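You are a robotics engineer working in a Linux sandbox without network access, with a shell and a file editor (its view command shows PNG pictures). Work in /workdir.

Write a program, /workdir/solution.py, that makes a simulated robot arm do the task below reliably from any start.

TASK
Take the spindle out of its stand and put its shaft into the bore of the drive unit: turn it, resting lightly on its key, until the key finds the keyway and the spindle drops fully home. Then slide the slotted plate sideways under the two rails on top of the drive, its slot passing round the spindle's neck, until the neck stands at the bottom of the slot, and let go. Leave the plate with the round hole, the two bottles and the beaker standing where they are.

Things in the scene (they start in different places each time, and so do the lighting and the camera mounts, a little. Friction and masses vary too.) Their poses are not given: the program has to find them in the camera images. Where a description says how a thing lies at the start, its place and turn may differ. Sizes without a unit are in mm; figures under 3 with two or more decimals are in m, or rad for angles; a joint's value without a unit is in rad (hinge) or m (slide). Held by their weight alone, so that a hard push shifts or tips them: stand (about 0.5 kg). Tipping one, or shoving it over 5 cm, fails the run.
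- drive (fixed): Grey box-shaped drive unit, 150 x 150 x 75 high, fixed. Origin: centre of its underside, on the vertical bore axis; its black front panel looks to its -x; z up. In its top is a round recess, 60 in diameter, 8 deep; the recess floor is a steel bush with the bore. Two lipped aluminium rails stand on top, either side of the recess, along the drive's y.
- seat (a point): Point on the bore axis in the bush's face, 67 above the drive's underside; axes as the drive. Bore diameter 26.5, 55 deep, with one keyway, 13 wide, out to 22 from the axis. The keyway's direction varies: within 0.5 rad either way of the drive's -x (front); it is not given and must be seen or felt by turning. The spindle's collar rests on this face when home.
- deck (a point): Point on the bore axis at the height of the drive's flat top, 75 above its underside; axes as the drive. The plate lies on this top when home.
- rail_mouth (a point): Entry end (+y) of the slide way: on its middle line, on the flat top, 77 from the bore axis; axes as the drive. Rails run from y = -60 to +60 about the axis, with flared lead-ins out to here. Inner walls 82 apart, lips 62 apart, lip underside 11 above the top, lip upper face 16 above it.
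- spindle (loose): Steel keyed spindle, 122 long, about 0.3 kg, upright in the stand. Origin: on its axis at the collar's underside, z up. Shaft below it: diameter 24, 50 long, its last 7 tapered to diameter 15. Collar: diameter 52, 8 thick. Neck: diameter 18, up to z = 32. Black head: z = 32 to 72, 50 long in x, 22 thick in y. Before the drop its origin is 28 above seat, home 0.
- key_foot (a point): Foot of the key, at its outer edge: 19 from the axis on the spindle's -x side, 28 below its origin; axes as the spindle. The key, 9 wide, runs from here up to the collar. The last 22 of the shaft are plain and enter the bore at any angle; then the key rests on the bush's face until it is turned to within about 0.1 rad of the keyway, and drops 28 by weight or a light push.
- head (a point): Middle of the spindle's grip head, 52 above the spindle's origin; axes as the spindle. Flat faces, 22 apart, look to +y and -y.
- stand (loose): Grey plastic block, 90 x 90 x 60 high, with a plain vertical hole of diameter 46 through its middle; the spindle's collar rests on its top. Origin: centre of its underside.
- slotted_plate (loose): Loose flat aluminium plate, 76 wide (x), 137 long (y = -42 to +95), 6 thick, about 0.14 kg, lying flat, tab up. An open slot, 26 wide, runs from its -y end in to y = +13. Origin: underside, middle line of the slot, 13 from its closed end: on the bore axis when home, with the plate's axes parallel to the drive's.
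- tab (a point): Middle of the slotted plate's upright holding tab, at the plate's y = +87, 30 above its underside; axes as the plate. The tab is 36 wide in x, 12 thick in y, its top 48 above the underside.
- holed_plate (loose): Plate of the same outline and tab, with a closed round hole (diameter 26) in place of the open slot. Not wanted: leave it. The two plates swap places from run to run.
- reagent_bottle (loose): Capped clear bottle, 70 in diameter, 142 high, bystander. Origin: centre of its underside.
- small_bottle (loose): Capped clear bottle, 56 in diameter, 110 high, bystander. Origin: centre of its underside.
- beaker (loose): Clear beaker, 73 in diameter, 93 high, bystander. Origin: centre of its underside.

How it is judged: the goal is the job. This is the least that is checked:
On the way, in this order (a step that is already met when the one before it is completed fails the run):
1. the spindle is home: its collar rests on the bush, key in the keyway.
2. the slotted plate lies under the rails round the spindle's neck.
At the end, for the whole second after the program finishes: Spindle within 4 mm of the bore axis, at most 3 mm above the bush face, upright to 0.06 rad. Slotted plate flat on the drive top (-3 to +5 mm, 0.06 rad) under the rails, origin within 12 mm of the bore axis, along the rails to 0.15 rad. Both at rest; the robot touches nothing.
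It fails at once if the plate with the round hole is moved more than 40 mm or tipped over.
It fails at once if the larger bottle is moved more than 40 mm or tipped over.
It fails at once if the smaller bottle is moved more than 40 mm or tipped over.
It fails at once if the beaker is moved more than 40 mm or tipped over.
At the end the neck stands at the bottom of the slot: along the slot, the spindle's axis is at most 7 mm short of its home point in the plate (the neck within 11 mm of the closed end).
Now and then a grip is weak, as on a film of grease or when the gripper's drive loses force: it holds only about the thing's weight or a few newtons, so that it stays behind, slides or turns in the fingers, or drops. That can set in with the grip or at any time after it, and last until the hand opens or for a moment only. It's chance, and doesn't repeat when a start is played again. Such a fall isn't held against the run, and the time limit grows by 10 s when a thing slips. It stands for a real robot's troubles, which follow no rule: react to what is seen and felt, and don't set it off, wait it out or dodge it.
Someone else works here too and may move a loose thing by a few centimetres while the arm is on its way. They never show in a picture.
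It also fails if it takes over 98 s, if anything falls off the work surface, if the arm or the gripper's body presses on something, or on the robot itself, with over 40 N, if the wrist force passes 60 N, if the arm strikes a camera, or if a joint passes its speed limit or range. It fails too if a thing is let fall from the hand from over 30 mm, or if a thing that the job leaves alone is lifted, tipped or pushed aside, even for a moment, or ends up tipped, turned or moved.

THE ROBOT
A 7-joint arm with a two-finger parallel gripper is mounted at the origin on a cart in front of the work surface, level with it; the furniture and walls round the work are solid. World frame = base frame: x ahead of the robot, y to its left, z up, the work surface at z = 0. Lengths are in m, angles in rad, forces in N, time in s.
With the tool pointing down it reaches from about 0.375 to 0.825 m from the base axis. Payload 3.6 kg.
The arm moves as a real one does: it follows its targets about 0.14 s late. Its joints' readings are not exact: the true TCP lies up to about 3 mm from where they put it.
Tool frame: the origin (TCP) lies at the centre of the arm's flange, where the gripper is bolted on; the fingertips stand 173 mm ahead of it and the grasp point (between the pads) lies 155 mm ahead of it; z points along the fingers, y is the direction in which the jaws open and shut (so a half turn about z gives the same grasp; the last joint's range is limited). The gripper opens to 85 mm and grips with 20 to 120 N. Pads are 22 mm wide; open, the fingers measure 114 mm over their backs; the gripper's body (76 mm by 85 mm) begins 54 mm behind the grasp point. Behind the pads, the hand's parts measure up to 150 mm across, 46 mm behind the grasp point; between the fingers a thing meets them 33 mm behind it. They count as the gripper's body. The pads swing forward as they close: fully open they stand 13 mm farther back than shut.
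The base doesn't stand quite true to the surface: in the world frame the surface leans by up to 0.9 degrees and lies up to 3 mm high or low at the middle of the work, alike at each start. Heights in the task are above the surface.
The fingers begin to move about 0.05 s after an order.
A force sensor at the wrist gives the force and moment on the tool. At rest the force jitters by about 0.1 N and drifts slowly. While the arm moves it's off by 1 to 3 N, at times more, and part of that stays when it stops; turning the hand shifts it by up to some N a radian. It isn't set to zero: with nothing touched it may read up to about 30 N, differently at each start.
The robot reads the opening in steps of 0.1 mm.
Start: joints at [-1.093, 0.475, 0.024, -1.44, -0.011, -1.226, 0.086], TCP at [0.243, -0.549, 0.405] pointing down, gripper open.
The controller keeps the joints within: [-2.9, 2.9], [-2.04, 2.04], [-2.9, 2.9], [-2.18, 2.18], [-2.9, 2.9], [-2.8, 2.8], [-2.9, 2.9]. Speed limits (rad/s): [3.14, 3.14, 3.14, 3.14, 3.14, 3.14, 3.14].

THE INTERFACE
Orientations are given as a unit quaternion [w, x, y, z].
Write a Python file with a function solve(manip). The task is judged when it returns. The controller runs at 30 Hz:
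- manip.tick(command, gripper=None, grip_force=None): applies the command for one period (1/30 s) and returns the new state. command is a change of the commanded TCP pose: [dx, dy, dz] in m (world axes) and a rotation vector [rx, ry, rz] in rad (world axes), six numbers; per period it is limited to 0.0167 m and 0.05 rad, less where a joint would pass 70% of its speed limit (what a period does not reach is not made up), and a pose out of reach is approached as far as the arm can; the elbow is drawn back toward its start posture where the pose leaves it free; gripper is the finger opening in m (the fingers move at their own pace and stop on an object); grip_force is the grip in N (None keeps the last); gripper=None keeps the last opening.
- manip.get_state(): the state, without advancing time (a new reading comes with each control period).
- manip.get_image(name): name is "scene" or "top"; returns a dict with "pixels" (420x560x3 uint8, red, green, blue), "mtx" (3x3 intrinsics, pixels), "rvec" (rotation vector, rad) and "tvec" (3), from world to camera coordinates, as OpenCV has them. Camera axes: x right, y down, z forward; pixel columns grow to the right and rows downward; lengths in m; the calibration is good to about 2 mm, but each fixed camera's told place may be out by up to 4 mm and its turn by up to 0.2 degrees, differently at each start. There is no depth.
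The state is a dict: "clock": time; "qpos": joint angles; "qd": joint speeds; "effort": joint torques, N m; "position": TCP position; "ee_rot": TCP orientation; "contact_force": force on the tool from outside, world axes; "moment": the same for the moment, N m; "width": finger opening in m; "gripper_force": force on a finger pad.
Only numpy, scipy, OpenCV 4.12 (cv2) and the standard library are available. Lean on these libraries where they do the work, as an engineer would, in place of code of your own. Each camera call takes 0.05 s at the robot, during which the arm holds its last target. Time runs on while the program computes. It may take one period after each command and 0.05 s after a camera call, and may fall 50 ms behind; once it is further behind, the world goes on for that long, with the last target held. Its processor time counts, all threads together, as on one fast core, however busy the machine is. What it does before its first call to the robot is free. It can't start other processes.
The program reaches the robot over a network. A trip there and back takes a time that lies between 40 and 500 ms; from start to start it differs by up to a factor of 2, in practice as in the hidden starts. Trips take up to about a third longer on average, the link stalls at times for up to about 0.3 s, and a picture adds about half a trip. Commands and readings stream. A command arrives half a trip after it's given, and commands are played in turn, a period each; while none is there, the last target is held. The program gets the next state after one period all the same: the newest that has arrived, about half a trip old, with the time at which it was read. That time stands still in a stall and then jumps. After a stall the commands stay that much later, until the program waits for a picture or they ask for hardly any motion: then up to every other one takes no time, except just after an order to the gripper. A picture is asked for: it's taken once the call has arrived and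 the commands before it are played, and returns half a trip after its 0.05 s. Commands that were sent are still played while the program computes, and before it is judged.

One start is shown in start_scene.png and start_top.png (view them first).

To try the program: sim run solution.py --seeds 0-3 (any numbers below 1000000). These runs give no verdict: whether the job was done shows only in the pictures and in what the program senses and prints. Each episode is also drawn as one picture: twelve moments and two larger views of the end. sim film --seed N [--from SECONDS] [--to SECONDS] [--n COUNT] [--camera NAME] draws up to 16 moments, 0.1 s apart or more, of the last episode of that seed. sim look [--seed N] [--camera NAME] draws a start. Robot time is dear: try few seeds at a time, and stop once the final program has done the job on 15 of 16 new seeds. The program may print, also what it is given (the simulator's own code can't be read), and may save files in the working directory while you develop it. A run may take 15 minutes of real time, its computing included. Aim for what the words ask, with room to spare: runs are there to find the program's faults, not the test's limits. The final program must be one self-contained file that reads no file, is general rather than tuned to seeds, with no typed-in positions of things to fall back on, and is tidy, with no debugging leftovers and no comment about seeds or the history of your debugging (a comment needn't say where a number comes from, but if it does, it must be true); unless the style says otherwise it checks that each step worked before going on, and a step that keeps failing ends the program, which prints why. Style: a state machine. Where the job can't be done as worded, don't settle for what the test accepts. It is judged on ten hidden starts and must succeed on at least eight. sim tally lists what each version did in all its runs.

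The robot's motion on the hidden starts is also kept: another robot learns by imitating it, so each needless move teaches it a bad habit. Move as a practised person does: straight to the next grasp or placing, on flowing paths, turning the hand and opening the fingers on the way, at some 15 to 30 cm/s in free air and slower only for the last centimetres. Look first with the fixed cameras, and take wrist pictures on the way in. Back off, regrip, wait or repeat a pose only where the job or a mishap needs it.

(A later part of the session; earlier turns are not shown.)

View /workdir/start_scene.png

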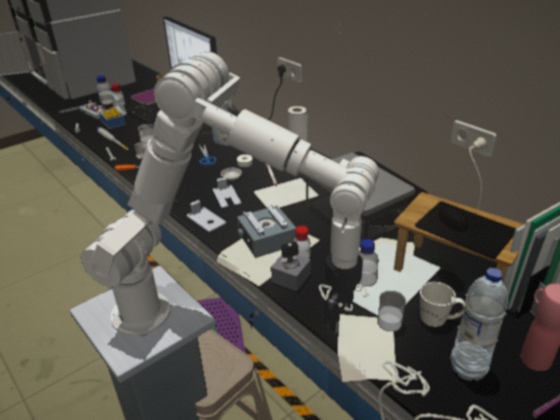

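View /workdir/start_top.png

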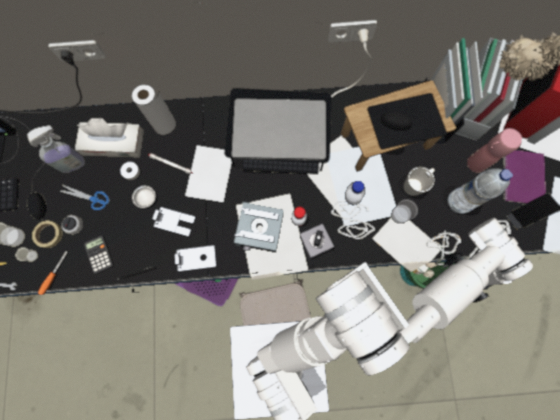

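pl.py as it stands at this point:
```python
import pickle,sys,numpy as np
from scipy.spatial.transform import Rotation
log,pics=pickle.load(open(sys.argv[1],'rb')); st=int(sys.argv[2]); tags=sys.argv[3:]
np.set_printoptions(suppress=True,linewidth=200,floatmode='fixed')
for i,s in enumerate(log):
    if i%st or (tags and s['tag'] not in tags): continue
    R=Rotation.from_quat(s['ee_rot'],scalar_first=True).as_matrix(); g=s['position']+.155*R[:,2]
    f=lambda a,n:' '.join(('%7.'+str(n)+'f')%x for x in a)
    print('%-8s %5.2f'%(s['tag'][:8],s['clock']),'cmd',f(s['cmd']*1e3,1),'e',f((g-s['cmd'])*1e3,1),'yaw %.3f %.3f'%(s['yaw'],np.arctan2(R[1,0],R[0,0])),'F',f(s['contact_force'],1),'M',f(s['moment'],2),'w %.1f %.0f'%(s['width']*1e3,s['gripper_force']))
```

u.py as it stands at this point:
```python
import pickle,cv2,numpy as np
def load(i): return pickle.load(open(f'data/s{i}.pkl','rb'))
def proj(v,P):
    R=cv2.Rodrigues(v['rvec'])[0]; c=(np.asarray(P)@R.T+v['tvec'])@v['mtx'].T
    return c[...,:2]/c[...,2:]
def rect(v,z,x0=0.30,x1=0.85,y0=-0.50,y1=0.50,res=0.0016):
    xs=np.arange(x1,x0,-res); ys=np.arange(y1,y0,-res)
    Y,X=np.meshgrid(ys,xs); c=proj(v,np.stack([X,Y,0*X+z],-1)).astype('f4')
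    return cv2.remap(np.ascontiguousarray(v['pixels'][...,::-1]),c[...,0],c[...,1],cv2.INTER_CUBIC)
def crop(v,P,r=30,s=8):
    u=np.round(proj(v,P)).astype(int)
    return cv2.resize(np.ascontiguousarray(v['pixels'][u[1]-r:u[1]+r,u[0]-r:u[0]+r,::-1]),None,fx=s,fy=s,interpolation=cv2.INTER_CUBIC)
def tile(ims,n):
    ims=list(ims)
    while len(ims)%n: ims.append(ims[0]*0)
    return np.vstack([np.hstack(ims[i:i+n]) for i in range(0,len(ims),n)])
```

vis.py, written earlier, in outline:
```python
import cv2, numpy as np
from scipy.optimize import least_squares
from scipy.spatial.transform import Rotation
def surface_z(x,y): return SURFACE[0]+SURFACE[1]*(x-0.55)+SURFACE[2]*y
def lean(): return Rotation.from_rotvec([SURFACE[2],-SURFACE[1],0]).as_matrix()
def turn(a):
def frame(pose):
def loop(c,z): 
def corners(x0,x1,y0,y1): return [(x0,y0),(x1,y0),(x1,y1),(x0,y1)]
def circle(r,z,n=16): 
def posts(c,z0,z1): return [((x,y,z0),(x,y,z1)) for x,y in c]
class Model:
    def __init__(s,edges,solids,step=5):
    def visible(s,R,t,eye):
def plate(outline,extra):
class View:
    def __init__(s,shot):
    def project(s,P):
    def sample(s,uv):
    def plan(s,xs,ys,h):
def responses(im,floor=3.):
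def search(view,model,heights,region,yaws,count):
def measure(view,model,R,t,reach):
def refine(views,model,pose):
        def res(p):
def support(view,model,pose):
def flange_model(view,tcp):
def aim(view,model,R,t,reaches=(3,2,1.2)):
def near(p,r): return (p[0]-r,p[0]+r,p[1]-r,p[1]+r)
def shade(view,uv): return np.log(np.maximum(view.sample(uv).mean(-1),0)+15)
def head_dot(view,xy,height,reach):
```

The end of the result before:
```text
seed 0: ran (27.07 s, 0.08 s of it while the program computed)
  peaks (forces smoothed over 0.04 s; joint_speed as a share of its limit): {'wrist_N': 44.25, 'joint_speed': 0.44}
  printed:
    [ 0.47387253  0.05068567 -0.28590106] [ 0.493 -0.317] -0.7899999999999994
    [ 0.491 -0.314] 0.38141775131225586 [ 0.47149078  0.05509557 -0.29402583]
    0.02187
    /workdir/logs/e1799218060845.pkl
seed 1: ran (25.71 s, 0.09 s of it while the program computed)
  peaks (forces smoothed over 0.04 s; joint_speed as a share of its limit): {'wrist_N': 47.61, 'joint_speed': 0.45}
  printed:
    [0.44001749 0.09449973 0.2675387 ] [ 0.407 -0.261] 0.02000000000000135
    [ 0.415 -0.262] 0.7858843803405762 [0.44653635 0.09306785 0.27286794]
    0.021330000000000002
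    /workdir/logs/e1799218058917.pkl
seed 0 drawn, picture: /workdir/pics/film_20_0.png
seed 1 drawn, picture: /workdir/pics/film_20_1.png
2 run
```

```bash
cd /workdir; python3 pl.py logs/e1799218060845.pkl 5; python3 pl.py logs/e1799218058917.pkl 4 deck bore turn | cut -c1-170
```

View /workdir/pics/film_20_0.png

```text
hover     0.66 cmd   245.2  -546.9   248.0 e     0.3     0.4     0.1 yaw -1.149 -1.150 F     6.0    11.8   -19.8 M    0.38   -0.02    0.10 w 85.5 0
hover     0.84 cmd   253.3  -539.3   246.1 e    -7.9    -7.2     2.0 yaw -1.138 -1.150 F     6.2    11.7   -19.7 M    0.37   -0.02    0.10 w 84.9 0
hover     1.01 cmd   272.3  -521.7   241.6 e   -26.9   -24.8     7.0 yaw -1.110 -1.151 F     6.4    11.6   -19.8 M    0.36   -0.02    0.10 w 62.6 0
hover     1.16 cmd   300.4  -495.6   235.0 e   -51.9   -45.4    12.4 yaw -1.069 -1.148 F     5.3    11.2   -19.7 M    0.34    0.05    0.11 w 59.9 0
hover     1.32 cmd   335.0  -463.5   227.0 e   -63.2   -58.7    16.0 yaw -1.019 -1.113 F     4.8    11.8   -20.4 M    0.37   -0.02    0.10 w 59.9 0
hover     1.48 cmd   372.8  -428.5   218.1 e   -73.0   -67.9    18.4 yaw -0.964 -1.074 F     5.7    12.1   -19.2 M    0.35    0.01    0.10 w 59.9 0
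hover     1.64 cmd   410.2  -393.8   209.4 e   -77.6   -72.4    19.7 yaw -0.910 -1.027 F     5.9    11.8   -18.1 M    0.35   -0.01    0.10 w 59.9 0
hover     1.83 cmd   443.7  -362.7   201.5 e   -68.0   -63.4    17.6 yaw -0.861 -0.965 F     5.2    12.1   -20.2 M    0.35    0.00    0.09 w 59.9 0
hover     2.00 cmd   470.2  -338.1   195.3 e   -56.9   -53.2    18.2 yaw -0.823 -0.910 F     5.1    11.6   -19.3 M    0.34    0.02    0.09 w 59.9 0
hover     2.16 cmd   487.2  -322.4   191.4 e   -40.4   -36.5    15.2 yaw -0.798 -0.857 F     4.6    12.6   -20.2 M    0.37   -0.03    0.09 w 59.9 0
hover     2.33 cmd   493.0  -317.0   190.0 e   -22.3   -15.9     8.5 yaw -0.790 -0.819 F     5.1    13.6   -19.9 M    0.37    0.00    0.08 w 59.9 0
hover     2.81 cmd   493.0  -317.0   190.0 e    -2.1    -1.3     1.7 yaw -0.790 -0.794 F     4.5    11.9   -19.9 M    0.31    0.02    0.08 w 59.9 0
hover     2.98 cmd   493.0  -317.0   190.0 e    -2.5    -2.4     1.7 yaw -0.790 -0.795 F     4.5    11.7   -19.8 M    0.32    0.01    0.08 w 59.9 0
down      3.70 cmd   492.8  -316.7   181.1 e    -1.8    -1.9    10.6 yaw -0.790 -0.794 F     4.3    12.0   -19.9 M    0.32    0.02    0.08 w 59.9 0
down      3.87 cmd   492.2  -315.8   158.3 e    -1.0    -2.9    32.7 yaw -0.790 -0.794 F     4.3    11.9   -19.8 M    0.33    0.03    0.08 w 59.9 0
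down      4.04 cmd   491.5  -314.8   132.0 e     0.9    -4.2    47.9 yaw -0.790 -0.794 F     4.5    11.9   -18.9 M    0.33    0.02    0.08 w 59.9 0
down      4.21 cmd   491.1  -314.1   113.8 e     0.0    -3.6    42.0 yaw -0.790 -0.794 F     5.2    11.6   -19.4 M    0.32    0.01    0.08 w 59.9 0
down      4.37 cmd   491.0  -314.0   110.5 e    -0.7    -2.7    21.6 yaw -0.790 -0.794 F     3.9    12.1   -20.6 M    0.31    0.02    0.08 w 59.9 0
down      4.51 cmd   491.0  -314.0   110.5 e    -1.5    -1.9     6.9 yaw -0.790 -0.794 F     4.6    11.8   -20.6 M    0.31    0.02    0.08 w 59.9 0
close     4.70 cmd   491.0  -314.0   110.5 e    -1.8    -1.7     2.2 yaw -0.790 -0.794 F     4.2    12.0   -19.8 M    0.32    0.02    0.09 w 59.9 0
close     4.88 cmd   491.0  -314.0   110.5 e    -2.1    -1.5     1.8 yaw -0.790 -0.794 F     4.4    11.7   -19.8 M    0.32    0.01    0.08 w 59.4 0
close     5.03 cmd   491.0  -314.0   110.5 e    -2.6    -1.3     1.4 yaw -0.790 -0.794 F     4.4    11.8   -20.1 M    0.31    0.02    0.08 w 36.9 0
close     5.18 cmd   491.0  -314.0   110.5 e    -2.9    -1.2     1.3 yaw -0.790 -0.792 F     4.4    12.1   -13.1 M    0.38   -0.00    0.09 w 21.9 59
close     5.36 cmd   491.0  -314.0   110.5 e    -2.9    -1.2     1.3 yaw -0.790 -0.793 F     3.9    11.8   -16.3 M    0.31    0.04    0.12 w 21.9 58
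close     5.53 cmd   491.0  -314.0   110.5 e    -2.9    -1.2     1.4 yaw -0.790 -0.794 F     3.9    11.6   -17.4 M    0.32    0.03    0.11 w 21.9 58
lift      5.68 cmd   491.0  -314.0   111.8 e    -2.9    -1.2     0.1 yaw -0.790 -0.794 F     4.1    11.8   -17.9 M    0.32    0.01    0.10 w 21.9 58
lift      5.87 cmd   491.0  -314.0   125.3 e    -2.9    -1.2   -13.4 yaw -0.790 -0.794 F     3.7    12.0   -18.7 M    0.36    0.07    0.10 w 21.9 58
lift      6.03 cmd   491.0  -314.0   150.6 e    -2.4    -1.4   -38.0 yaw -0.790 -0.795 F     4.4    12.0   -23.4 M    0.31    0.02    0.08 w 21.9 58
lift      6.19 cmd   491.0  -314.0   181.9 e    -2.5    -1.9   -55.8 yaw -0.790 -0.796 F     4.3    11.3   -24.1 M    0.31    0.00    0.08 w 21.9 58
lift      6.38 cmd   491.0  -314.0   211.6 e    -2.5    -3.0   -55.7 yaw -0.790 -0.797 F     4.9    11.7   -24.1 M    0.32    0.01    0.08 w 21.9 58
lift      6.53 cmd   491.0  -314.0   232.8 e    -2.6    -3.5   -47.4 yaw -0.790 -0.798 F     3.5    11.0   -23.3 M    0.32    0.02    0.08 w 21.9 58
lift      6.70 cmd   491.0  -314.0   240.5 e    -2.6    -3.7   -26.4 yaw -0.790 -0.798 F     5.7    11.8   -22.5 M    0.33    0.01    0.08 w 21.9 58
lift      6.87 cmd   491.0  -314.0   240.5 e    -2.8    -3.5    -6.6 yaw -0.790 -0.798 F     4.5    12.0   -22.2 M    0.33    0.02    0.08 w 21.9 58
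lift      7.04 cmd   491.0  -314.0   240.5 e    -2.7    -2.7     0.4 yaw -0.790 -0.797 F     4.4    11.8   -23.3 M    0.32    0.03    0.09 w 21.9 58
lift      7.20 cmd   491.0  -314.0   240.5 e    -2.1    -1.7     1.1 yaw -0.790 -0.795 F     4.4    12.1   -23.6 M    0.33    0.01    0.08 w 21.9 58
carry     7.67 cmd   490.1  -305.5   240.5 e    -1.0    -9.9     1.6 yaw -0.777 -0.794 F     4.7    11.9   -24.0 M    0.32    0.01    0.08 w 21.9 58
carry     7.83 cmd   487.5  -280.8   240.5 e     1.8   -34.0     2.7 yaw -0.738 -0.793 F     4.5    11.3   -23.4 M    0.26    0.03    0.09 w 21.9 58
carry     8.01 cmd   483.5  -242.6   240.4 e     3.9   -58.3     2.9 yaw -0.678 -0.772 F     3.7    11.0   -23.9 M    0.28    0.06    0.08 w 21.9 58
carry     8.18 cmd   478.5  -195.0   240.3 e     6.2   -79.1     2.3 yaw -0.603 -0.730 F     3.5    11.9   -23.4 M    0.24    0.02    0.08 w 21.9 58
carry     8.33 cmd   473.1  -142.9   240.2 e     8.2   -93.1     2.5 yaw -0.521 -0.671 F     4.3     9.5   -22.8 M    0.24    0.02    0.07 w 21.9 58
carry     8.50 cmd   467.8   -92.0   240.2 e     8.8   -95.6     2.7 yaw -0.441 -0.596 F     3.6    11.6   -23.5 M    0.26    0.02    0.06 w 21.9 58
carry     8.66 cmd   463.1   -47.6   240.1 e     8.4   -90.7     2.8 yaw -0.372 -0.519 F     3.5     9.4   -24.8 M    0.27    0.03    0.06 w 21.9 58
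carry     8.82 cmd   459.6   -14.4   240.0 e     6.7   -72.6     2.9 yaw -0.320 -0.438 F     3.0    11.7   -25.2 M    0.25    0.04    0.05 w 21.9 58
carry     9.00 cmd   457.7     4.0   240.0 e     3.8   -44.0     2.9 yaw -0.291 -0.363 F     2.4    10.6   -22.7 M    0.26    0.05    0.05 w 21.9 58
carry     9.16 cmd   457.4     7.1   240.0 e     0.6   -18.5     2.8 yaw -0.286 -0.318 F     2.9    11.9   -23.2 M    0.30    0.04    0.04 w 21.9 58
carry     9.32 cmd   457.4     7.1   240.0 e    -1.4    -3.0     2.2 yaw -0.286 -0.292 F     2.6    11.5   -23.5 M    0.25    0.04    0.04 w 21.9 58
carry    10.11 cmd   457.4     7.1   238.0 e    -2.3    -2.7     3.6 yaw -0.286 -0.293 F     2.5    11.2   -23.3 M    0.25    0.01    0.04 w 21.9 58
carry    10.27 cmd   457.4     7.1   218.6 e    -2.1    -1.9    23.0 yaw -0.286 -0.291 F     2.3    11.2   -23.4 M    0.23    0.04    0.04 w 21.9 58
carry    10.45 cmd   457.4     7.1   192.7 e     0.2    -1.3    42.6 yaw -0.286 -0.290 F     2.4    11.6   -22.8 M    0.22    0.01    0.03 w 21.9 58
carry    10.58 cmd   457.4     7.1   180.9 e    -0.1    -1.2    36.6 yaw -0.286 -0.290 F     2.4    10.8   -23.4 M    0.22    0.04    0.04 w 21.9 58
carry    10.78 cmd   457.4     7.1   180.9 e    -0.6    -1.1    12.0 yaw -0.286 -0.291 F     1.9    10.4   -23.7 M    0.22    0.02    0.04 w 21.9 58
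carry    10.94 cmd   457.4     7.1   180.9 e    -1.3    -1.5     3.1 yaw -0.286 -0.290 F     2.6    10.8   -24.0 M    0.22    0.03    0.04 w 21.9 58
carry    11.11 cmd   457.4     7.1   180.9 e    -1.7    -1.5     2.0 yaw -0.286 -0.290 F     2.3    10.9   -23.8 M    0.21    0.02    0.04 w 21.9 58
deck     11.28 cmd   457.4     7.1   180.1 e    -2.5    -1.6     2.2 yaw -0.286 -0.290 F     2.0    10.9   -23.6 M    0.21    0.03    0.03 w 21.9 58
deck     11.43 cmd   457.4     7.1   179.3 e    -3.3    -1.7     2.4 yaw -0.286 -0.290 F     2.4    11.1   -23.8 M    0.22    0.03    0.03 w 21.9 58
deck     11.62 cmd   457.4     7.1   178.4 e    -3.3    -1.7     2.4 yaw -0.286 -0.290 F     2.2    10.9   -23.6 M    0.22    0.03    0.04 w 21.9 58
deck     11.78 cmd   457.4     7.1   177.6 e    -2.6    -1.6     2.9 yaw -0.286 -0.290 F     2.7    10.9   -23.3 M    0.22    0.02    0.04 w 21.9 58
deck     11.95 cmd   457.4     7.1   176.8 e    -2.3    -1.6     3.0 yaw -0.286 -0.290 F     2.9    10.8   -23.8 M    0.22    0.02    0.03 w 21.9 58
deck     12.11 cmd   457.4     7.1   175.9 e    -2.1    -1.6     3.1 yaw -0.286 -0.290 F     2.7    10.8   -23.5 M    0.21    0.02    0.03 w 21.9 58
deck     12.26 cmd   457.4     7.1   175.1 e    -2.1    -1.6     3.2 yaw -0.286 -0.290 F     2.7    11.2   -23.5 M    0.22    0.02    0.03 w 21.9 58
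deck     12.44 cmd   457.4     7.1   174.3 e    -2.1    -1.5     3.2 yaw -0.286 -0.290 F     2.2    11.4   -23.4 M    0.22    0.02    0.04 w 21.9 58
deck     12.59 cmd   457.4     7.1   173.4 e    -2.0    -1.5     3.3 yaw -0.286 -0.290 F     2.4    11.3   -23.6 M    0.22    0.02    0.04 w 21.9 58
deck     12.77 cmd   457.4     7.1   172.6 e    -2.0    -1.5     3.2 yaw -0.286 -0.290 F     2.5    11.0   -23.4 M    0.23    0.02    0.03 w 21.9 58
deck     12.94 cmd   457.4     7.1   171.8 e    -2.0    -1.5     3.7 yaw -0.286 -0.290 F     2.4    11.5   -17.3 M    0.32    0.05    0.03 w 21.9 58
deck     13.10 cmd   457.4     7.1   171.4 e    -1.8    -1.5     4.0 yaw -0.286 -0.290 F     1.0    11.7    -8.9 M    0.36    0.45    0.03 w 21.9 60
deck     13.28 cmd   457.4     7.1   171.4 e    -1.5    -1.5     3.9 yaw -0.286 -0.290 F    -0.8    11.3    -2.0 M    0.33    0.85    0.03 w 21.9 60
deck     13.44 cmd   457.4     7.1   171.4 e    -1.5    -1.5     3.9 yaw -0.286 -0.290 F    -1.1    11.6    -1.3 M    0.33    0.92    0.03 w 21.9 60
deck     13.61 cmd   457.4     7.1   171.4 e    -1.5    -1.5     3.9 yaw -0.286 -0.290 F    -1.0    11.6    -1.0 M    0.34    0.94    0.03 w 21.9 60
deck     13.78 cmd   457.4     7.1   171.4 e    -1.5    -1.5     3.9 yaw -0.286 -0.291 F    -1.2    11.7    -0.9 M    0.34    0.96    0.03 w 21.9 60
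deck     13.94 cmd   457.4     7.1   171.4 e    -1.5    -1.5     3.9 yaw -0.286 -0.291 F    -1.4    11.5    -0.8 M    0.34    0.99    0.03 w 21.9 60
up       14.10 cmd   457.4     7.1   172.9 e    -1.4    -1.5     2.5 yaw -0.286 -0.291 F    -1.5    11.6    -0.5 M    0.34    1.01    0.04 w 21.9 60
up       14.28 cmd   457.4     7.1   179.7 e    -1.4    -1.5    -4.3 yaw -0.286 -0.291 F    -1.4    11.4    -1.3 M    0.32    1.02    0.03 w 21.9 60
up       14.44 cmd   457.4     7.1   185.8 e    -1.7    -1.5   -10.2 yaw -0.286 -0.291 F     2.6    10.9   -23.0 M    0.20   -0.01    0.04 w 21.9 58
up       14.61 cmd   458.2     9.7   186.4 e    -3.1    -4.2    -6.6 yaw -0.316 -0.291 F     2.5    10.6   -23.4 M    0.21    0.02    0.03 w 21.9 58
up       14.76 cmd   462.3    23.7   186.4 e    -6.8   -18.1    -0.8 yaw -0.476 -0.291 F     2.5    10.9   -23.3 M    0.21    0.03    0.04 w 21.9 58
up       14.94 cmd   467.6    42.0   186.4 e   -11.1   -32.0     2.2 yaw -0.686 -0.347 F     2.0    10.0   -23.8 M    0.17    0.03    0.05 w 21.9 58
up       15.11 cmd   471.1    53.9   186.4 e   -10.4   -29.6     3.7 yaw -0.822 -0.508 F     2.9    12.0   -22.8 M    0.23    0.04    0.06 w 21.9 58
up       15.28 cmd   471.5    55.1   186.4 e    -5.7   -13.3     3.8 yaw -0.836 -0.701 F     4.4    11.9   -23.9 M    0.31    0.01    0.07 w 21.9 58
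up       15.43 cmd   471.5    55.1   186.4 e    -2.2     0.1     3.8 yaw -0.836 -0.804 F     4.9    11.9   -23.6 M    0.34    0.01    0.08 w 21.9 58
up       15.60 cmd   471.5    55.1   186.4 e    -1.9     1.3     3.2 yaw -0.836 -0.831 F     4.9    11.4   -23.3 M    0.32    0.02    0.09 w 21.9 58
bore     16.38 cmd   471.5    55.1   185.2 e    -1.7    -2.5     3.0 yaw -0.836 -0.843 F     4.3    11.6   -23.6 M    0.34    0.02    0.08 w 21.9 58
bore     16.53 cmd   471.5    55.1   183.2 e    -1.7    -1.8     5.0 yaw -0.836 -0.841 F     4.4    12.0   -23.2 M    0.33    0.02    0.09 w 21.9 58
bore     16.71 cmd   471.5    55.1   181.2 e    -1.5    -1.2     6.4 yaw -0.836 -0.840 F     4.6    12.2   -23.4 M    0.33    0.03    0.08 w 21.9 58
bore     16.88 cmd   471.5    55.1   179.2 e    -1.4    -0.5     6.3 yaw -0.836 -0.838 F     4.9    12.0   -23.4 M    0.32    0.02    0.09 w 21.9 58
bore     17.04 cmd   471.5    55.1   177.2 e    -1.8    -0.7     6.0 yaw -0.836 -0.838 F     4.5    11.5   -23.0 M    0.32    0.02    0.08 w 21.9 58
bore     17.21 cmd   471.5    55.1   175.2 e    -2.0    -1.1     5.9 yaw -0.836 -0.839 F     4.8    11.9   -23.7 M    0.33    0.01    0.09 w 21.9 58
bore     17.38 cmd   471.5    55.1   173.2 e    -2.0    -1.4     5.9 yaw -0.836 -0.840 F     4.8    11.6   -23.7 M    0.32    0.01    0.08 w 21.9 58
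bore     17.55 cmd   471.5    55.1   171.2 e    -2.0    -1.5     5.7 yaw -0.836 -0.840 F     4.7    11.9   -24.0 M    0.32    0.02    0.09 w 21.9 58
bore     17.71 cmd   471.5    55.1   169.2 e    -2.0    -1.6     5.8 yaw -0.836 -0.840 F     4.1    11.7   -23.7 M    0.32    0.02    0.09 w 21.9 58
bore     17.88 cmd   471.5    55.1   167.2 e    -2.0    -1.6     5.8 yaw -0.836 -0.840 F     4.7    12.1   -23.8 M    0.32    0.02    0.08 w 21.9 58
bore     18.03 cmd   471.5    55.1   165.2 e    -2.0    -1.6     5.9 yaw -0.836 -0.840 F     4.7    11.9   -23.2 M    0.33    0.01    0.08 w 21.9 58
bore     18.20 cmd   471.5    55.1   163.2 e    -2.0    -1.5     5.9 yaw -0.836 -0.840 F     4.6    11.7   -23.8 M    0.32    0.01    0.09 w 21.9 58
bore     18.37 cmd   471.5    55.1   161.2 e    -2.0    -1.5     5.9 yaw -0.836 -0.840 F     4.6    11.6   -23.2 M    0.32    0.02    0.08 w 21.9 58
bore     18.53 cmd   471.5    55.1   159.2 e    -2.0    -1.5     5.9 yaw -0.836 -0.840 F     4.7    11.8   -23.0 M    0.33    0.01    0.09 w 21.9 58
bore     18.72 cmd   471.5    55.1   157.2 e    -2.0    -1.6     5.7 yaw -0.836 -0.840 F     4.6    12.0   -23.4 M    0.33    0.02    0.09 w 21.9 58
bore     18.87 cmd   471.5    55.1   155.2 e    -2.0    -1.6     5.9 yaw -0.836 -0.840 F     4.7    12.1   -23.5 M    0.33    0.01    0.09 w 21.9 58
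bore     19.04 cmd   471.5    55.1   153.2 e    -2.0    -1.6     5.8 yaw -0.836 -0.840 F     4.6    11.6   -23.6 M    0.32    0.01    0.08 w 21.9 58
bore     19.19 cmd   471.5    55.1   151.2 e    -2.0    -1.6     6.0 yaw -0.836 -0.840 F     4.4    12.1   -23.4 M    0.33    0.02    0.09 w 21.9 58
bore     19.38 cmd   471.5    55.1   149.2 e    -2.0    -1.7     5.8 yaw -0.836 -0.840 F     4.3    11.8   -23.9 M    0.33    0.02    0.08 w 21.9 58
bore     19.53 cmd   471.5    55.1   147.2 e    -2.0    -1.7     6.0 yaw -0.836 -0.840 F     4.6    11.9   -23.5 M    0.33    0.01    0.09 w 21.9 58
bore     19.69 cmd   471.5    55.1   145.2 e    -2.0    -1.7     6.1 yaw -0.836 -0.840 F     4.8    11.9   -23.4 M    0.33    0.01    0.09 w 21.9 58
< truncated lines 102-116 >
...08 w 21.5 59
turn     22.38 cmd   471.5    55.1   138.8 e     0.4    -2.6     5.2 yaw -0.496 -0.595 F     0.6    12.7    23.9 M    0.83    1.43   -0.10 w 21.5 59
turn     22.55 cmd   471.5    55.1   138.8 e     0.4    -2.6     5.2 yaw -0.446 -0.573 F     0.1    12.0    23.2 M    0.78    1.46   -0.07 w 21.5 59
turn     22.72 cmd   471.5    55.1   138.8 e     0.3    -2.6     5.2 yaw -0.396 -0.531 F     0.2    11.8    23.6 M    0.77    1.43   -0.09 w 21.5 59
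turn     22.85 cmd   471.5    55.1   138.8 e     0.3    -2.6     5.1 yaw -0.346 -0.492 F     0.4    12.4    23.1 M    0.77    1.43   -0.11 w 21.5 59
turn     23.04 cmd   471.5    55.1   138.8 e     0.2    -2.6     5.0 yaw -0.296 -0.434 F    -0.2    11.7    23.1 M    0.73    1.41   -0.08 w 21.5 59
turn     23.21 cmd   471.5    55.1   138.8 e     0.2    -2.5     4.9 yaw -0.246 -0.384 F    -0.3    12.2    22.5 M    0.73    1.35   -0.09 w 21.5 59
turn     23.38 cmd   471.5    55.1   138.8 e     0.1    -2.4     4.8 yaw -0.196 -0.334 F     0.1    12.0    21.5 M    0.70    1.27   -0.09 w 21.5 59
turn     23.54 cmd   471.5    55.1   138.8 e     0.1    -2.4     4.7 yaw -0.146 -0.284 F     0.4    12.0    20.3 M    0.68    1.19   -0.10 w 21.5 59
turn     23.70 cmd   471.5    55.1   138.8 e     0.0    -2.4     4.5 yaw -0.096 -0.236 F    -0.3    11.4    18.7 M    0.63    1.09   -0.09 w 21.5 58
turn     23.87 cmd   471.5    55.1   138.8 e    -0.6    -2.4     3.1 yaw -0.046 -0.181 F     2.5     8.8   -21.6 M   -0.40   -0.14    0.12 w 21.3 61
turn     24.05 cmd   471.5    55.1   138.8 e    -1.9    -2.4     0.8 yaw 0.004 -0.128 F     2.4     8.2   -23.8 M   -0.55   -0.11    0.06 w 21.3 61
turn     24.06 cmd   471.5    55.1   138.8 e    -1.9    -2.3     0.8 yaw 0.054 -0.125 F     2.7     6.8   -23.8 M   -0.90   -0.16    0.08 w 21.3 61
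turn     24.38 cmd   471.5    55.1   138.8 e    -1.8    -2.3     0.5 yaw 0.104 -0.037 F     4.2     7.6   -23.8 M   -0.57   -0.69    0.01 w 21.3 61
turn     24.55 cmd   471.5    55.1   138.8 e    -1.9    -2.4     1.1 yaw 0.154 0.004 F     4.1     7.4   -23.9 M   -0.53   -0.62    0.00 w 21.3 61
turn     24.71 cmd   471.5    55.1   138.8 e    -1.9    -2.4     1.5 yaw 0.204 0.049 F     3.2     7.2   -23.8 M   -0.53   -0.58    0.02 w 21.3 61
turn     24.88 cmd   471.5    55.1   138.8 e    -1.8    -2.2     1.7 yaw 0.254 0.099 F     3.6     6.3   -23.6 M   -0.82   -0.66    0.01 w 21.3 61
turn     25.05 cmd   471.5    55.1   138.8 e    -1.8    -2.1     1.7 yaw 0.264 0.152 F     4.6     5.1   -24.0 M   -1.03   -0.82   -0.11 w 21.3 61
turn     25.22 cmd   471.5    55.1   138.8 e    -1.7    -2.1     1.8 yaw 0.264 0.197 F     5.0     5.3   -23.8 M   -1.03   -0.99   -0.66 w 21.3 61
turn     25.37 cmd   471.5    55.1   138.8 e    -1.8    -2.0     1.8 yaw 0.264 0.236 F     4.5     5.6   -23.5 M   -1.16   -1.04   -1.21 w 21.3 64
deck     11.07 cmd   459.8    44.8   180.3 e    -2.0    -1.6     2.1 yaw 0.268 0.263 F     2.7    -7.2    -8.1 M   -0.03    0.06   -0.12 w 21.3 59
deck     11.18 cmd   459.8    44.8   179.6 e    -2.7    -1.7     2.4 yaw 0.268 0.263 F     2.8    -7.3    -8.2 M   -0.03    0.05   -0.12 w 21.3 59
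deck     11.32 cmd   459.8    44.8   179.0 e    -3.3    -1.8     2.4 yaw 0.268 0.263 F     2.9    -7.4    -8.2 M   -0.03    0.06   -0.13 w 21.3 59
deck     11.45 cmd   459.8    44.8   178.3 e    -3.5    -1.8     2.4 yaw 0.268 0.263 F     2.7    -7.5    -8.4 M   -0.04    0.08   -0.12 w 21.3 59
deck     11.61 cmd   459.8    44.8   177.6 e    -2.7    -1.7     2.8 yaw 0.268 0.263 F     2.6    -7.4    -8.2 M   -0.03    0.05   -0.12 w 21.3 59
deck     11.73 cmd   459.8    44.8   177.0 e    -2.4    -1.6     3.0 yaw 0.268 0.263 F     2.8    -7.5    -8.4 M   -0.03    0.05   -0.12 w 21.3 59
deck     11.86 cmd   459.8    44.8   176.3 e    -2.2    -1.6     3.1 yaw 0.268 0.263 F     2.6    -7.4    -8.1 M   -0.03    0.05   -0.12 w 21.3 59
deck     12.00 cmd   459.8    44.8   175.6 e    -2.1    -1.6     3.2 yaw 0.268 0.263 F     3.0    -7.9    -8.5 M   -0.03    0.05   -0.12 w 21.3 59
deck     12.12 cmd   459.8    44.8   175.0 e    -2.1    -1.6     3.3 yaw 0.268 0.263 F     2.8    -7.5    -8.2 M   -0.03    0.06   -0.12 w 21.3 59
deck     12.28 cmd   459.8    44.8   174.3 e    -2.1    -1.6     3.2 yaw 0.268 0.263 F     2.8    -7.5    -8.3 M   -0.03    0.06   -0.12 w 21.3 59
deck     12.38 cmd   459.8    44.8   173.6 e    -2.0    -1.6     3.3 yaw 0.268 0.263 F     2.8    -7.6    -8.3 M   -0.03    0.06   -0.12 w 21.3 59
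deck     12.53 cmd   459.8    44.8   173.0 e    -2.0    -1.6     3.2 yaw 0.268 0.263 F     2.6    -7.5    -8.0 M   -0.03    0.05   -0.12 w 21.3 59
deck     12.64 cmd   459.8    44.8   172.3 e    -2.0    -1.6     3.4 yaw 0.268 0.263 F     2.3    -7.2    -5.0 M    0.02    0.09   -0.12 w 21.3 59
deck     12.80 cmd   459.8    44.8   171.6 e    -2.0    -1.6     4.0 yaw 0.268 0.263 F     2.5    -6.6     0.7 M    0.10    0.12   -0.12 w 21.3 60
deck     12.93 cmd   459.8    44.8   171.6 e    -1.9    -1.5     3.9 yaw 0.268 0.264 F     1.5    -6.6     6.8 M    0.07    0.39   -0.13 w 21.3 60
deck     13.06 cmd   459.8    44.8   171.6 e    -1.8    -1.5     3.9 yaw 0.268 0.264 F     0.0    -7.0    12.0 M    0.04    0.74   -0.13 w 21.3 61
deck     13.20 cmd   459.8    44.8   171.6 e    -1.7    -1.5     3.9 yaw 0.268 0.264 F    -0.3    -7.1    13.2 M    0.03    0.86   -0.13 w 21.3 61
deck     13.33 cmd   459.8    44.8   171.6 e    -1.7    -1.5     3.9 yaw 0.268 0.264 F    -0.3    -6.9    13.3 M    0.03    0.89   -0.13 w 21.3 61
deck     13.47 cmd   459.8    44.8   171.6 e    -1.7    -1.5     3.9 yaw 0.268 0.264 F    -0.2    -7.0    13.6 M    0.03    0.91   -0.13 w 21.3 61
deck     13.58 cmd   459.8    44.8   171.6 e    -1.7    -1.5     3.9 yaw 0.268 0.264 F    -0.8    -7.0    13.6 M    0.01    0.95   -0.14 w 21.3 61
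deck     13.73 cmd   459.8    44.8   171.6 e    -1.7    -1.5     3.9 yaw 0.268 0.264 F    -0.7    -6.9    13.8 M    0.02    0.99   -0.13 w 21.3 61
bore     16.20 cmd   446.5    93.1   185.0 e    -1.5    -2.7     3.5 yaw -0.282 -0.290 F     2.5    -8.9    -8.3 M    0.00    0.05   -0.10 w 21.3 59
bore     16.36 cmd   446.5    93.1   183.4 e    -1.5    -1.8     5.0 yaw -0.282 -0.288 F     2.7    -8.9    -8.1 M   -0.01    0.06   -0.10 w 21.3 59
bore     16.49 cmd   446.5    93.1   181.8 e    -0.7    -1.1     5.9 yaw -0.282 -0.287 F     3.0    -8.8    -7.8 M    0.00    0.01   -0.10 w 21.3 59
bore     16.62 cmd   446.5    93.1   180.2 e    -1.2    -0.9     5.7 yaw -0.282 -0.286 F     3.2    -8.7    -8.0 M   -0.01    0.04   -0.09 w 21.3 59
bore     16.77 cmd   446.5    93.1   178.6 e    -1.8    -0.6     5.3 yaw -0.282 -0.285 F     2.9    -9.1    -8.1 M   -0.00    0.04   -0.10 w 21.3 59
bore     16.89 cmd   446.5    93.1   177.0 e    -2.0    -0.7     5.4 yaw -0.282 -0.285 F     3.3    -8.8    -8.1 M    0.00    0.04   -0.10 w 21.3 59
bore     17.02 cmd   446.5    93.1   175.4 e    -2.0    -1.1     5.4 yaw -0.282 -0.286 F     2.8    -8.9    -8.1 M   -0.00    0.05   -0.10 w 21.3 59
bore     17.17 cmd   446.5    93.1   173.8 e    -2.0    -1.4     5.3 yaw -0.282 -0.286 F     3.0    -8.9    -8.1 M   -0.00    0.03   -0.09 w 21.3 59
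bore     17.29 cmd   446.5    93.1   172.2 e    -2.0    -1.5     5.3 yaw -0.282 -0.287 F     3.1    -9.1    -8.3 M   -0.00    0.04   -0.09 w 21.3 59
bore     17.43 cmd   446.5    93.1   170.6 e    -2.0    -1.6     5.3 yaw -0.282 -0.287 F     3.0    -9.0    -8.5 M   -0.01    0.04   -0.09 w 21.3 59
bore     17.55 cmd   446.5    93.1   169.0 e    -2.0    -1.7     5.5 yaw -0.282 -0.287 F     3.1    -8.8    -8.4 M   -0.00    0.04   -0.09 w 21.3 59
bore     17.68 cmd   446.5    93.1   167.4 e    -2.0    -1.7     5.5 yaw -0.282 -0.287 F     2.7    -8.8    -8.2 M   -0.00    0.04   -0.09 w 21.3 59
bore     17.82 cmd   446.5    93.1   165.8 e    -2.0    -1.7     5.5 yaw -0.282 -0.287 F     3.0    -8.7    -8.4 M   -0.00    0.04   -0.10 w 21.3 59
bore     17.97 cmd   446.5    93.1   164.2 e    -1.9    -1.8     5.3 yaw -0.282 -0.286 F     3.3    -8.6    -8.1 M    0.00    0.04   -0.09 w 21.3 59
bore     18.09 cmd   446.5    93.1   162.6 e    -1.9    -1.8     5.4 yaw -0.282 -0.286 F     3.3    -9.2    -8.0 M   -0.01    0.04   -0.09 w 21.3 59
bore     18.22 cmd   446.5    93.1   161.0 e    -2.0    -1.7     5.4 yaw -0.282 -0.286 F     3.2    -9.0    -7.7 M   -0.01    0.03   -0.10 w 21.3 59
bore     18.36 cmd   446.5    93.1   159.4 e    -2.0    -1.6     5.3 yaw -0.282 -0.287 F     3.0    -8.9    -8.1 M   -0.01    0.04   -0.10 w 21.3 59
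bore     18.49 cmd   446.5    93.1   157.8 e    -2.0    -1.8     5.4 yaw -0.282 -0.287 F     2.9    -9.9    -6.9 M   -0.30    0.00   -0.10 w 21.3 59
bore     18.60 cmd   446.5    93.1   156.2 e    -2.2    -2.3     5.9 yaw -0.282 -0.287 F     3.3   -11.3    -5.9 M   -0.64   -0.10   -0.09 w 21.3 59
bore     18.75 cmd   446.5    93.1   154.6 e    -2.0    -3.1     5.8 yaw -0.282 -0.284 F     4.0   -12.5    -5.2 M   -0.78   -0.11   -0.09 w 21.3 59
bore     18.89 cmd   446.5    93.1   153.0 e    -2.1    -3.5     5.5 yaw -0.282 -0.284 F     3.9   -12.6    -7.4 M   -0.93   -0.21   -0.09 w 21.3 59
bore     19.02 cmd   446.5    93.1   151.4 e    -2.0    -3.6     5.5 yaw -0.282 -0.287 F     3.7   -12.7    -7.3 M   -0.97   -0.18   -0.10 w 21.3 59
bore     19.17 cmd   446.5    93.1   149.8 e    -2.1    -3.4     5.4 yaw -0.282 -0.287 F     4.2   -15.0    -7.1 M   -1.49   -0.32   -0.09 w 21.3 59
bore     19.28 cmd   446.5    93.1   148.2 e    -2.0    -3.5     5.7 yaw -0.282 -0.287 F     4.5   -14.4    -7.4 M   -1.44   -0.31   -0.09 w 21.3 59
bore     19.43 cmd   446.5    93.1   146.6 e    -2.0    -3.5     5.6 yaw -0.282 -0.288 F     4.8   -14.6    -7.1 M   -1.48   -0.31   -0.09 w 21.3 59
bore     19.56 cmd   446.5    93.1   145.0 e    -2.0    -3.5     5.6 yaw -0.282 -0.288 F     4.5   -14.8    -7.4 M   -1.48   -0.32   -0.09 w 21.3 59
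bore     19.67 cmd   446.5    93.1   143.4 e    -2.0    -3.5     5.9 yaw -0.282 -0.288 F     4.0   -14.7    -7.1 M   -1.49   -0.33   -0.09 w 21.3 59
bore     19.82 cmd   446.5    93.1   141.8 e    -2.0    -3.6     5.6 yaw -0.282 -0.288 F     4.6   -14.9    -7.2 M   -1.49   -0.33   -0.09 w 21.3 59
bore     19.95 cmd   446.5    93.1   140.2 e    -2.0    -3.6     5.7 yaw -0.282 -0.288 F     4.4   -14.7    -7.2 M   -1.50   -0.33   -0.09 w 21.3 59
bore     20.09 cmd   446.5    93.1   139.4 e    -1.6    -3.7     5.8 yaw -0.282 -0.288 F     2.1   -15.1     8.2 M   -1.51    0.58   -0.08 w 21.3 61
bore     20.20 cmd   446.5    93.1   139.4 e    -1.4    -3.8     5.6 yaw -0.282 -0.288 F    -0.3   -15.2    21.3 M   -1.51    1.35   -0.08 w 21.3 62
bore     20.36 cmd   446.5    93.1   139.4 e    -1.1    -3.8     5.4 yaw -0.282 -0.288 F    -2.9   -15.4    31.3 M   -1.49    2.12   -0.07 w 21.3 64
bore     20.48 cmd   446.5    93.1   139.4 e    -0.9    -3.8     5.4 yaw -0.282 -0.288 F    -1.6   -15.9    30.0 M   -1.65    1.94   -0.06 w 21.3 64
bore     20.62 cmd   446.5    93.1   139.4 e    -0.9    -3.9     5.4 yaw -0.282 -0.288 F    -1.7   -15.6    29.2 M   -1.46    1.88   -0.06 w 21.3 64
bore     20.75 cmd   446.5    93.1   139.4 e    -0.9    -3.9     5.4 yaw -0.282 -0.288 F    -1.6   -15.8    29.6 M   -1.52    1.88   -0.06 w 21.3 64
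bore     20.89 cmd   446.5    93.1   139.4 e    -0.9    -3.9     5.4 yaw -0.282 -0.288 F    -1.8   -15.6    29.6 M   -1.52    1.87   -0.06 w 21.3 64
bore     21.02 cmd   446.5    93.1   139.4 e    -0.9    -3.9     5.4 yaw -0.282 -0.288 F    -1.7   -15.8    29.6 M   -1.52    1.88   -0.07 w 21.3 64
turn     21.16 cmd   446.5    93.1   139.4 e    -0.9    -3.9     5.4 yaw -0.242 -0.288 F    -2.1   -15.8    30.1 M   -1.49    1.98   -0.07 w 21.3 64
turn     21.28 cmd   446.5    93.1   139.4 e    -0.8    -3.9     5.3 yaw -0.202 -0.286 F    -1.7   -15.9    31.9 M   -1.56    1.97   -0.09 w 21.3 64
turn     21.43 cmd   446.5    93.1   139.4 e    -0.4    -3.8     5.2 yaw -0.162 -0.264 F    -1.5   -16.1    40.6 M   -1.60    2.07   -0.16 w 21.3 65
turn     21.55 cmd   446.5    93.1   139.4 e     0.5    -3.8     4.9 yaw -0.122 -0.229 F     0.4   -15.5    41.8 M   -1.63    1.60   -0.21 w 21.3 65
turn     21.68 cmd   446.5    93.1   139.4 e     0.7    -3.7     4.8 yaw -0.082 -0.190 F     1.0   -15.4    41.8 M   -1.54    1.56   -0.22 w 21.3 65
turn     21.82 cmd   446.5    93.1   139.4 e     0.7    -3.6     4.7 yaw -0.042 -0.147 F     1.0   -14.8    41.0 M   -1.48    1.50   -0.20 w 21.3 65
turn     21.96 cmd   446.5    93.1   139.4 e     0.7    -3.4     4.6 yaw -0.002 -0.107 F     0.9   -14.4    39.3 M   -1.41    1.46   -0.20 w 21.3 65
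turn     22.09 cmd   446.5    93.1   139.4 e     0.7    -3.3     4.5 yaw 0.038 -0.068 F     1.7   -14.0    38.2 M   -1.40    1.32   -0.22 w 21.3 65
turn     22.23 cmd   446.5    93.1   139.4 e     0.7    -3.2     4.4 yaw 0.078 -0.029 F     2.1   -13.9    37.0 M   -1.31    1.26   -0.22 w 21.3 65
turn     22.35 cmd   446.5    93.1   139.4 e     0.6    -3.0     4.2 yaw 0.118 0.008 F     1.6   -13.6    35.8 M   -1.25    1.19   -0.21 w 21.3 65
turn     22.49 cmd   446.5    93.1   139.4 e     0.5    -2.9     3.9 yaw 0.158 0.051 F     2.1   -13.3    32.8 M   -1.24    1.01   -0.19 w 21.3 64
turn     22.62 cmd   446.5    93.1   139.4 e    -1.3    -3.2     1.2 yaw 0.198 0.095 F     4.5   -14.9    -6.2 M   -1.79   -0.44    0.03 w 21.3 60
turn     22.76 cmd   446.5    93.1   139.4 e    -1.1    -2.7     0.6 yaw 0.238 0.135 F     5.3   -13.5    -6.9 M   -1.46   -0.56   -0.07 w 21.3 60
turn     22.89 cmd   446.5    93.1   139.4 e    -0.9    -2.5     0.2 yaw 0.278 0.175 F     6.1   -12.3    -7.6 M   -1.37   -0.66   -0.10 w 21.3 60
turn     23.02 cmd   446.5    93.1   139.4 e    -0.9    -2.4    -0.2 yaw 0.318 0.215 F     5.5   -12.3    -7.5 M   -1.29   -0.69   -0.11 w 21.3 60
turn     23.16 cmd   446.5    93.1   139.4 e    -1.0    -2.3    -0.5 yaw 0.358 0.255 F     5.9   -12.2    -7.6 M   -1.21   -0.71   -0.11 w 21.3 60
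turn     23.29 cmd   446.5    93.1   139.4 e    -1.0    -2.1    -0.9 yaw 0.398 0.295 F     5.9   -11.5    -7.5 M   -1.11   -0.75   -0.11 w 21.3 60
turn     23.41 cmd   446.5    93.1   139.4 e    -1.1    -2.0    -0.9 yaw 0.438 0.330 F     5.5   -11.0    -8.1 M   -1.03   -0.73   -0.11 w 21.3 60
turn     23.55 cmd   446.5    93.1   139.4 e    -1.2    -1.8    -0.1 yaw 0.478 0.374 F     5.3   -11.1    -8.9 M   -1.13   -0.69   -0.12 w 21.3 60
turn     23.69 cmd   446.5    93.1   139.4 e    -1.3    -1.6     0.4 yaw 0.518 0.411 F     6.1   -10.4   -11.5 M   -1.12   -0.90   -0.51 w 21.3 60
turn     23.80 cmd   446.5    93.1   139.4 e    -1.5    -1.5     0.5 yaw 0.528 0.442 F     7.0   -10.5   -14.8 M   -1.20   -1.24   -1.01 w 21.3 60
turn     23.96 cmd   446.5    93.1   139.4 e    -1.8    -1.4     0.6 yaw 0.528 0.482 F     7.1   -10.7   -14.4 M   -1.65   -1.35   -1.65 w 21.3 64
turn     24.09 cmd   446.5    93.1   139.4 e    -1.8    -1.3     0.6 yaw 0.528 0.500 F     6.9   -10.9   -13.6 M   -1.75   -1.40   -1.84 w 21.3 66
turn     24.23 cmd   446.5    93.1   139.4 e    -1.9    -1.4     0.6 yaw 0.528 0.506 F     8.0    -8.5   -16.6 M   -1.28   -1.68   -1.81 w 21.3 66
```

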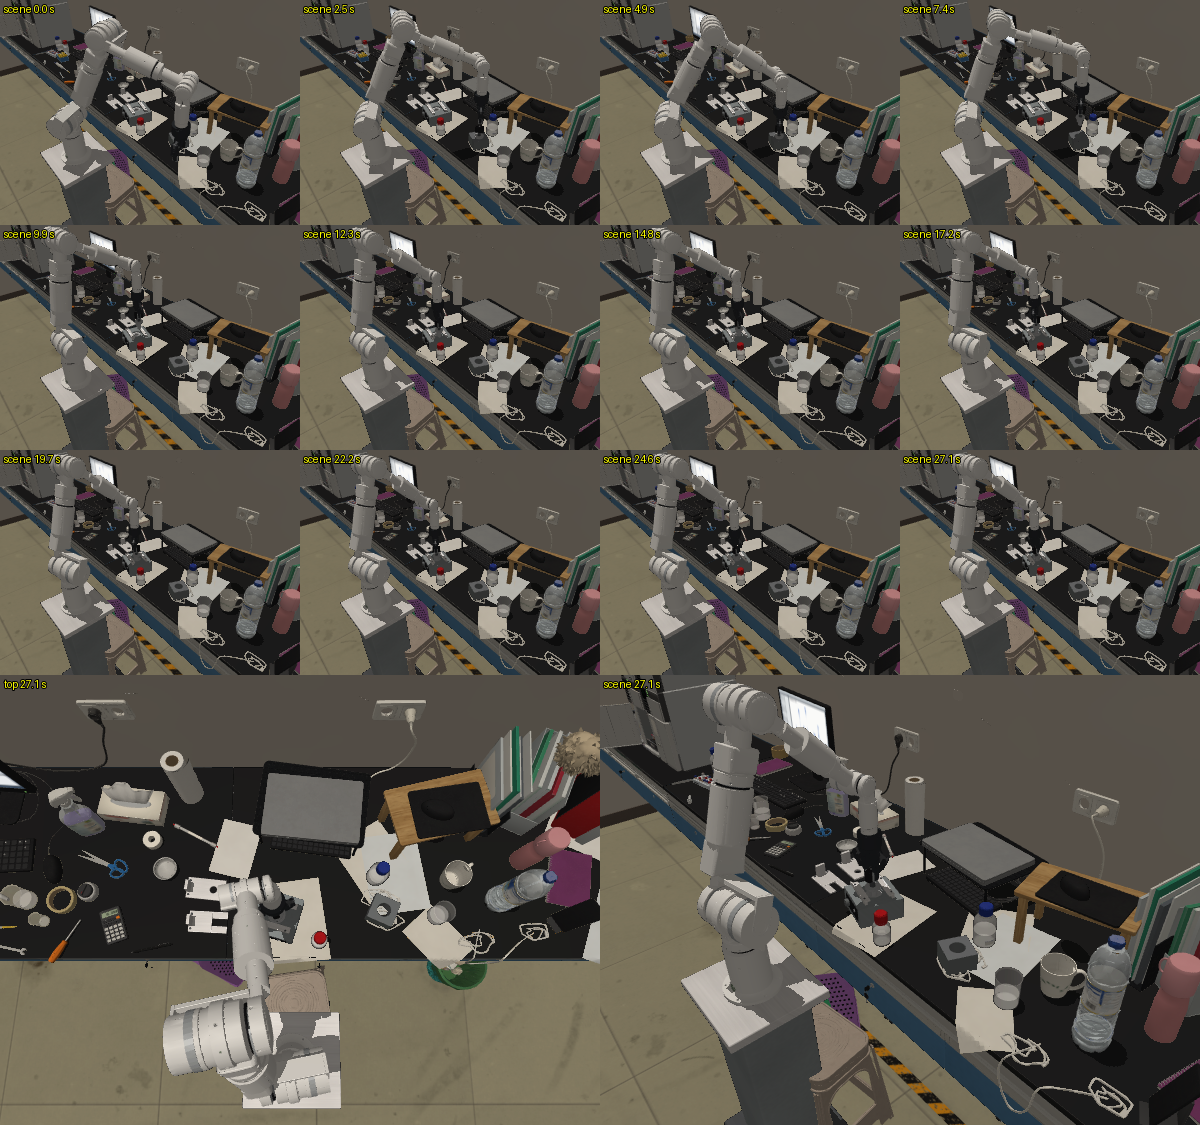

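```bash
cd /workdir; cat > t6.py <<'E'
from u import *; from vis import *
ims=[]
for f in ('logs/e1799218060845.pkl','logs/e1799218058917.pkl'):
    log,pics=pickle.load(open(f,'rb'))
    for n,im,s,tag in pics[3:]:
        if n=='top' and tag=='carry': continue
        ims.append(crop(im,s['position']-[0,0,.2],45,4)); cv2.putText(ims[-1],tag+' '+n,(5,20),0,.7,(0,255,255))
cv2.imwrite('a.png',tile(ims,6))
E
python3 t6.py
```

View /workdir/a.png

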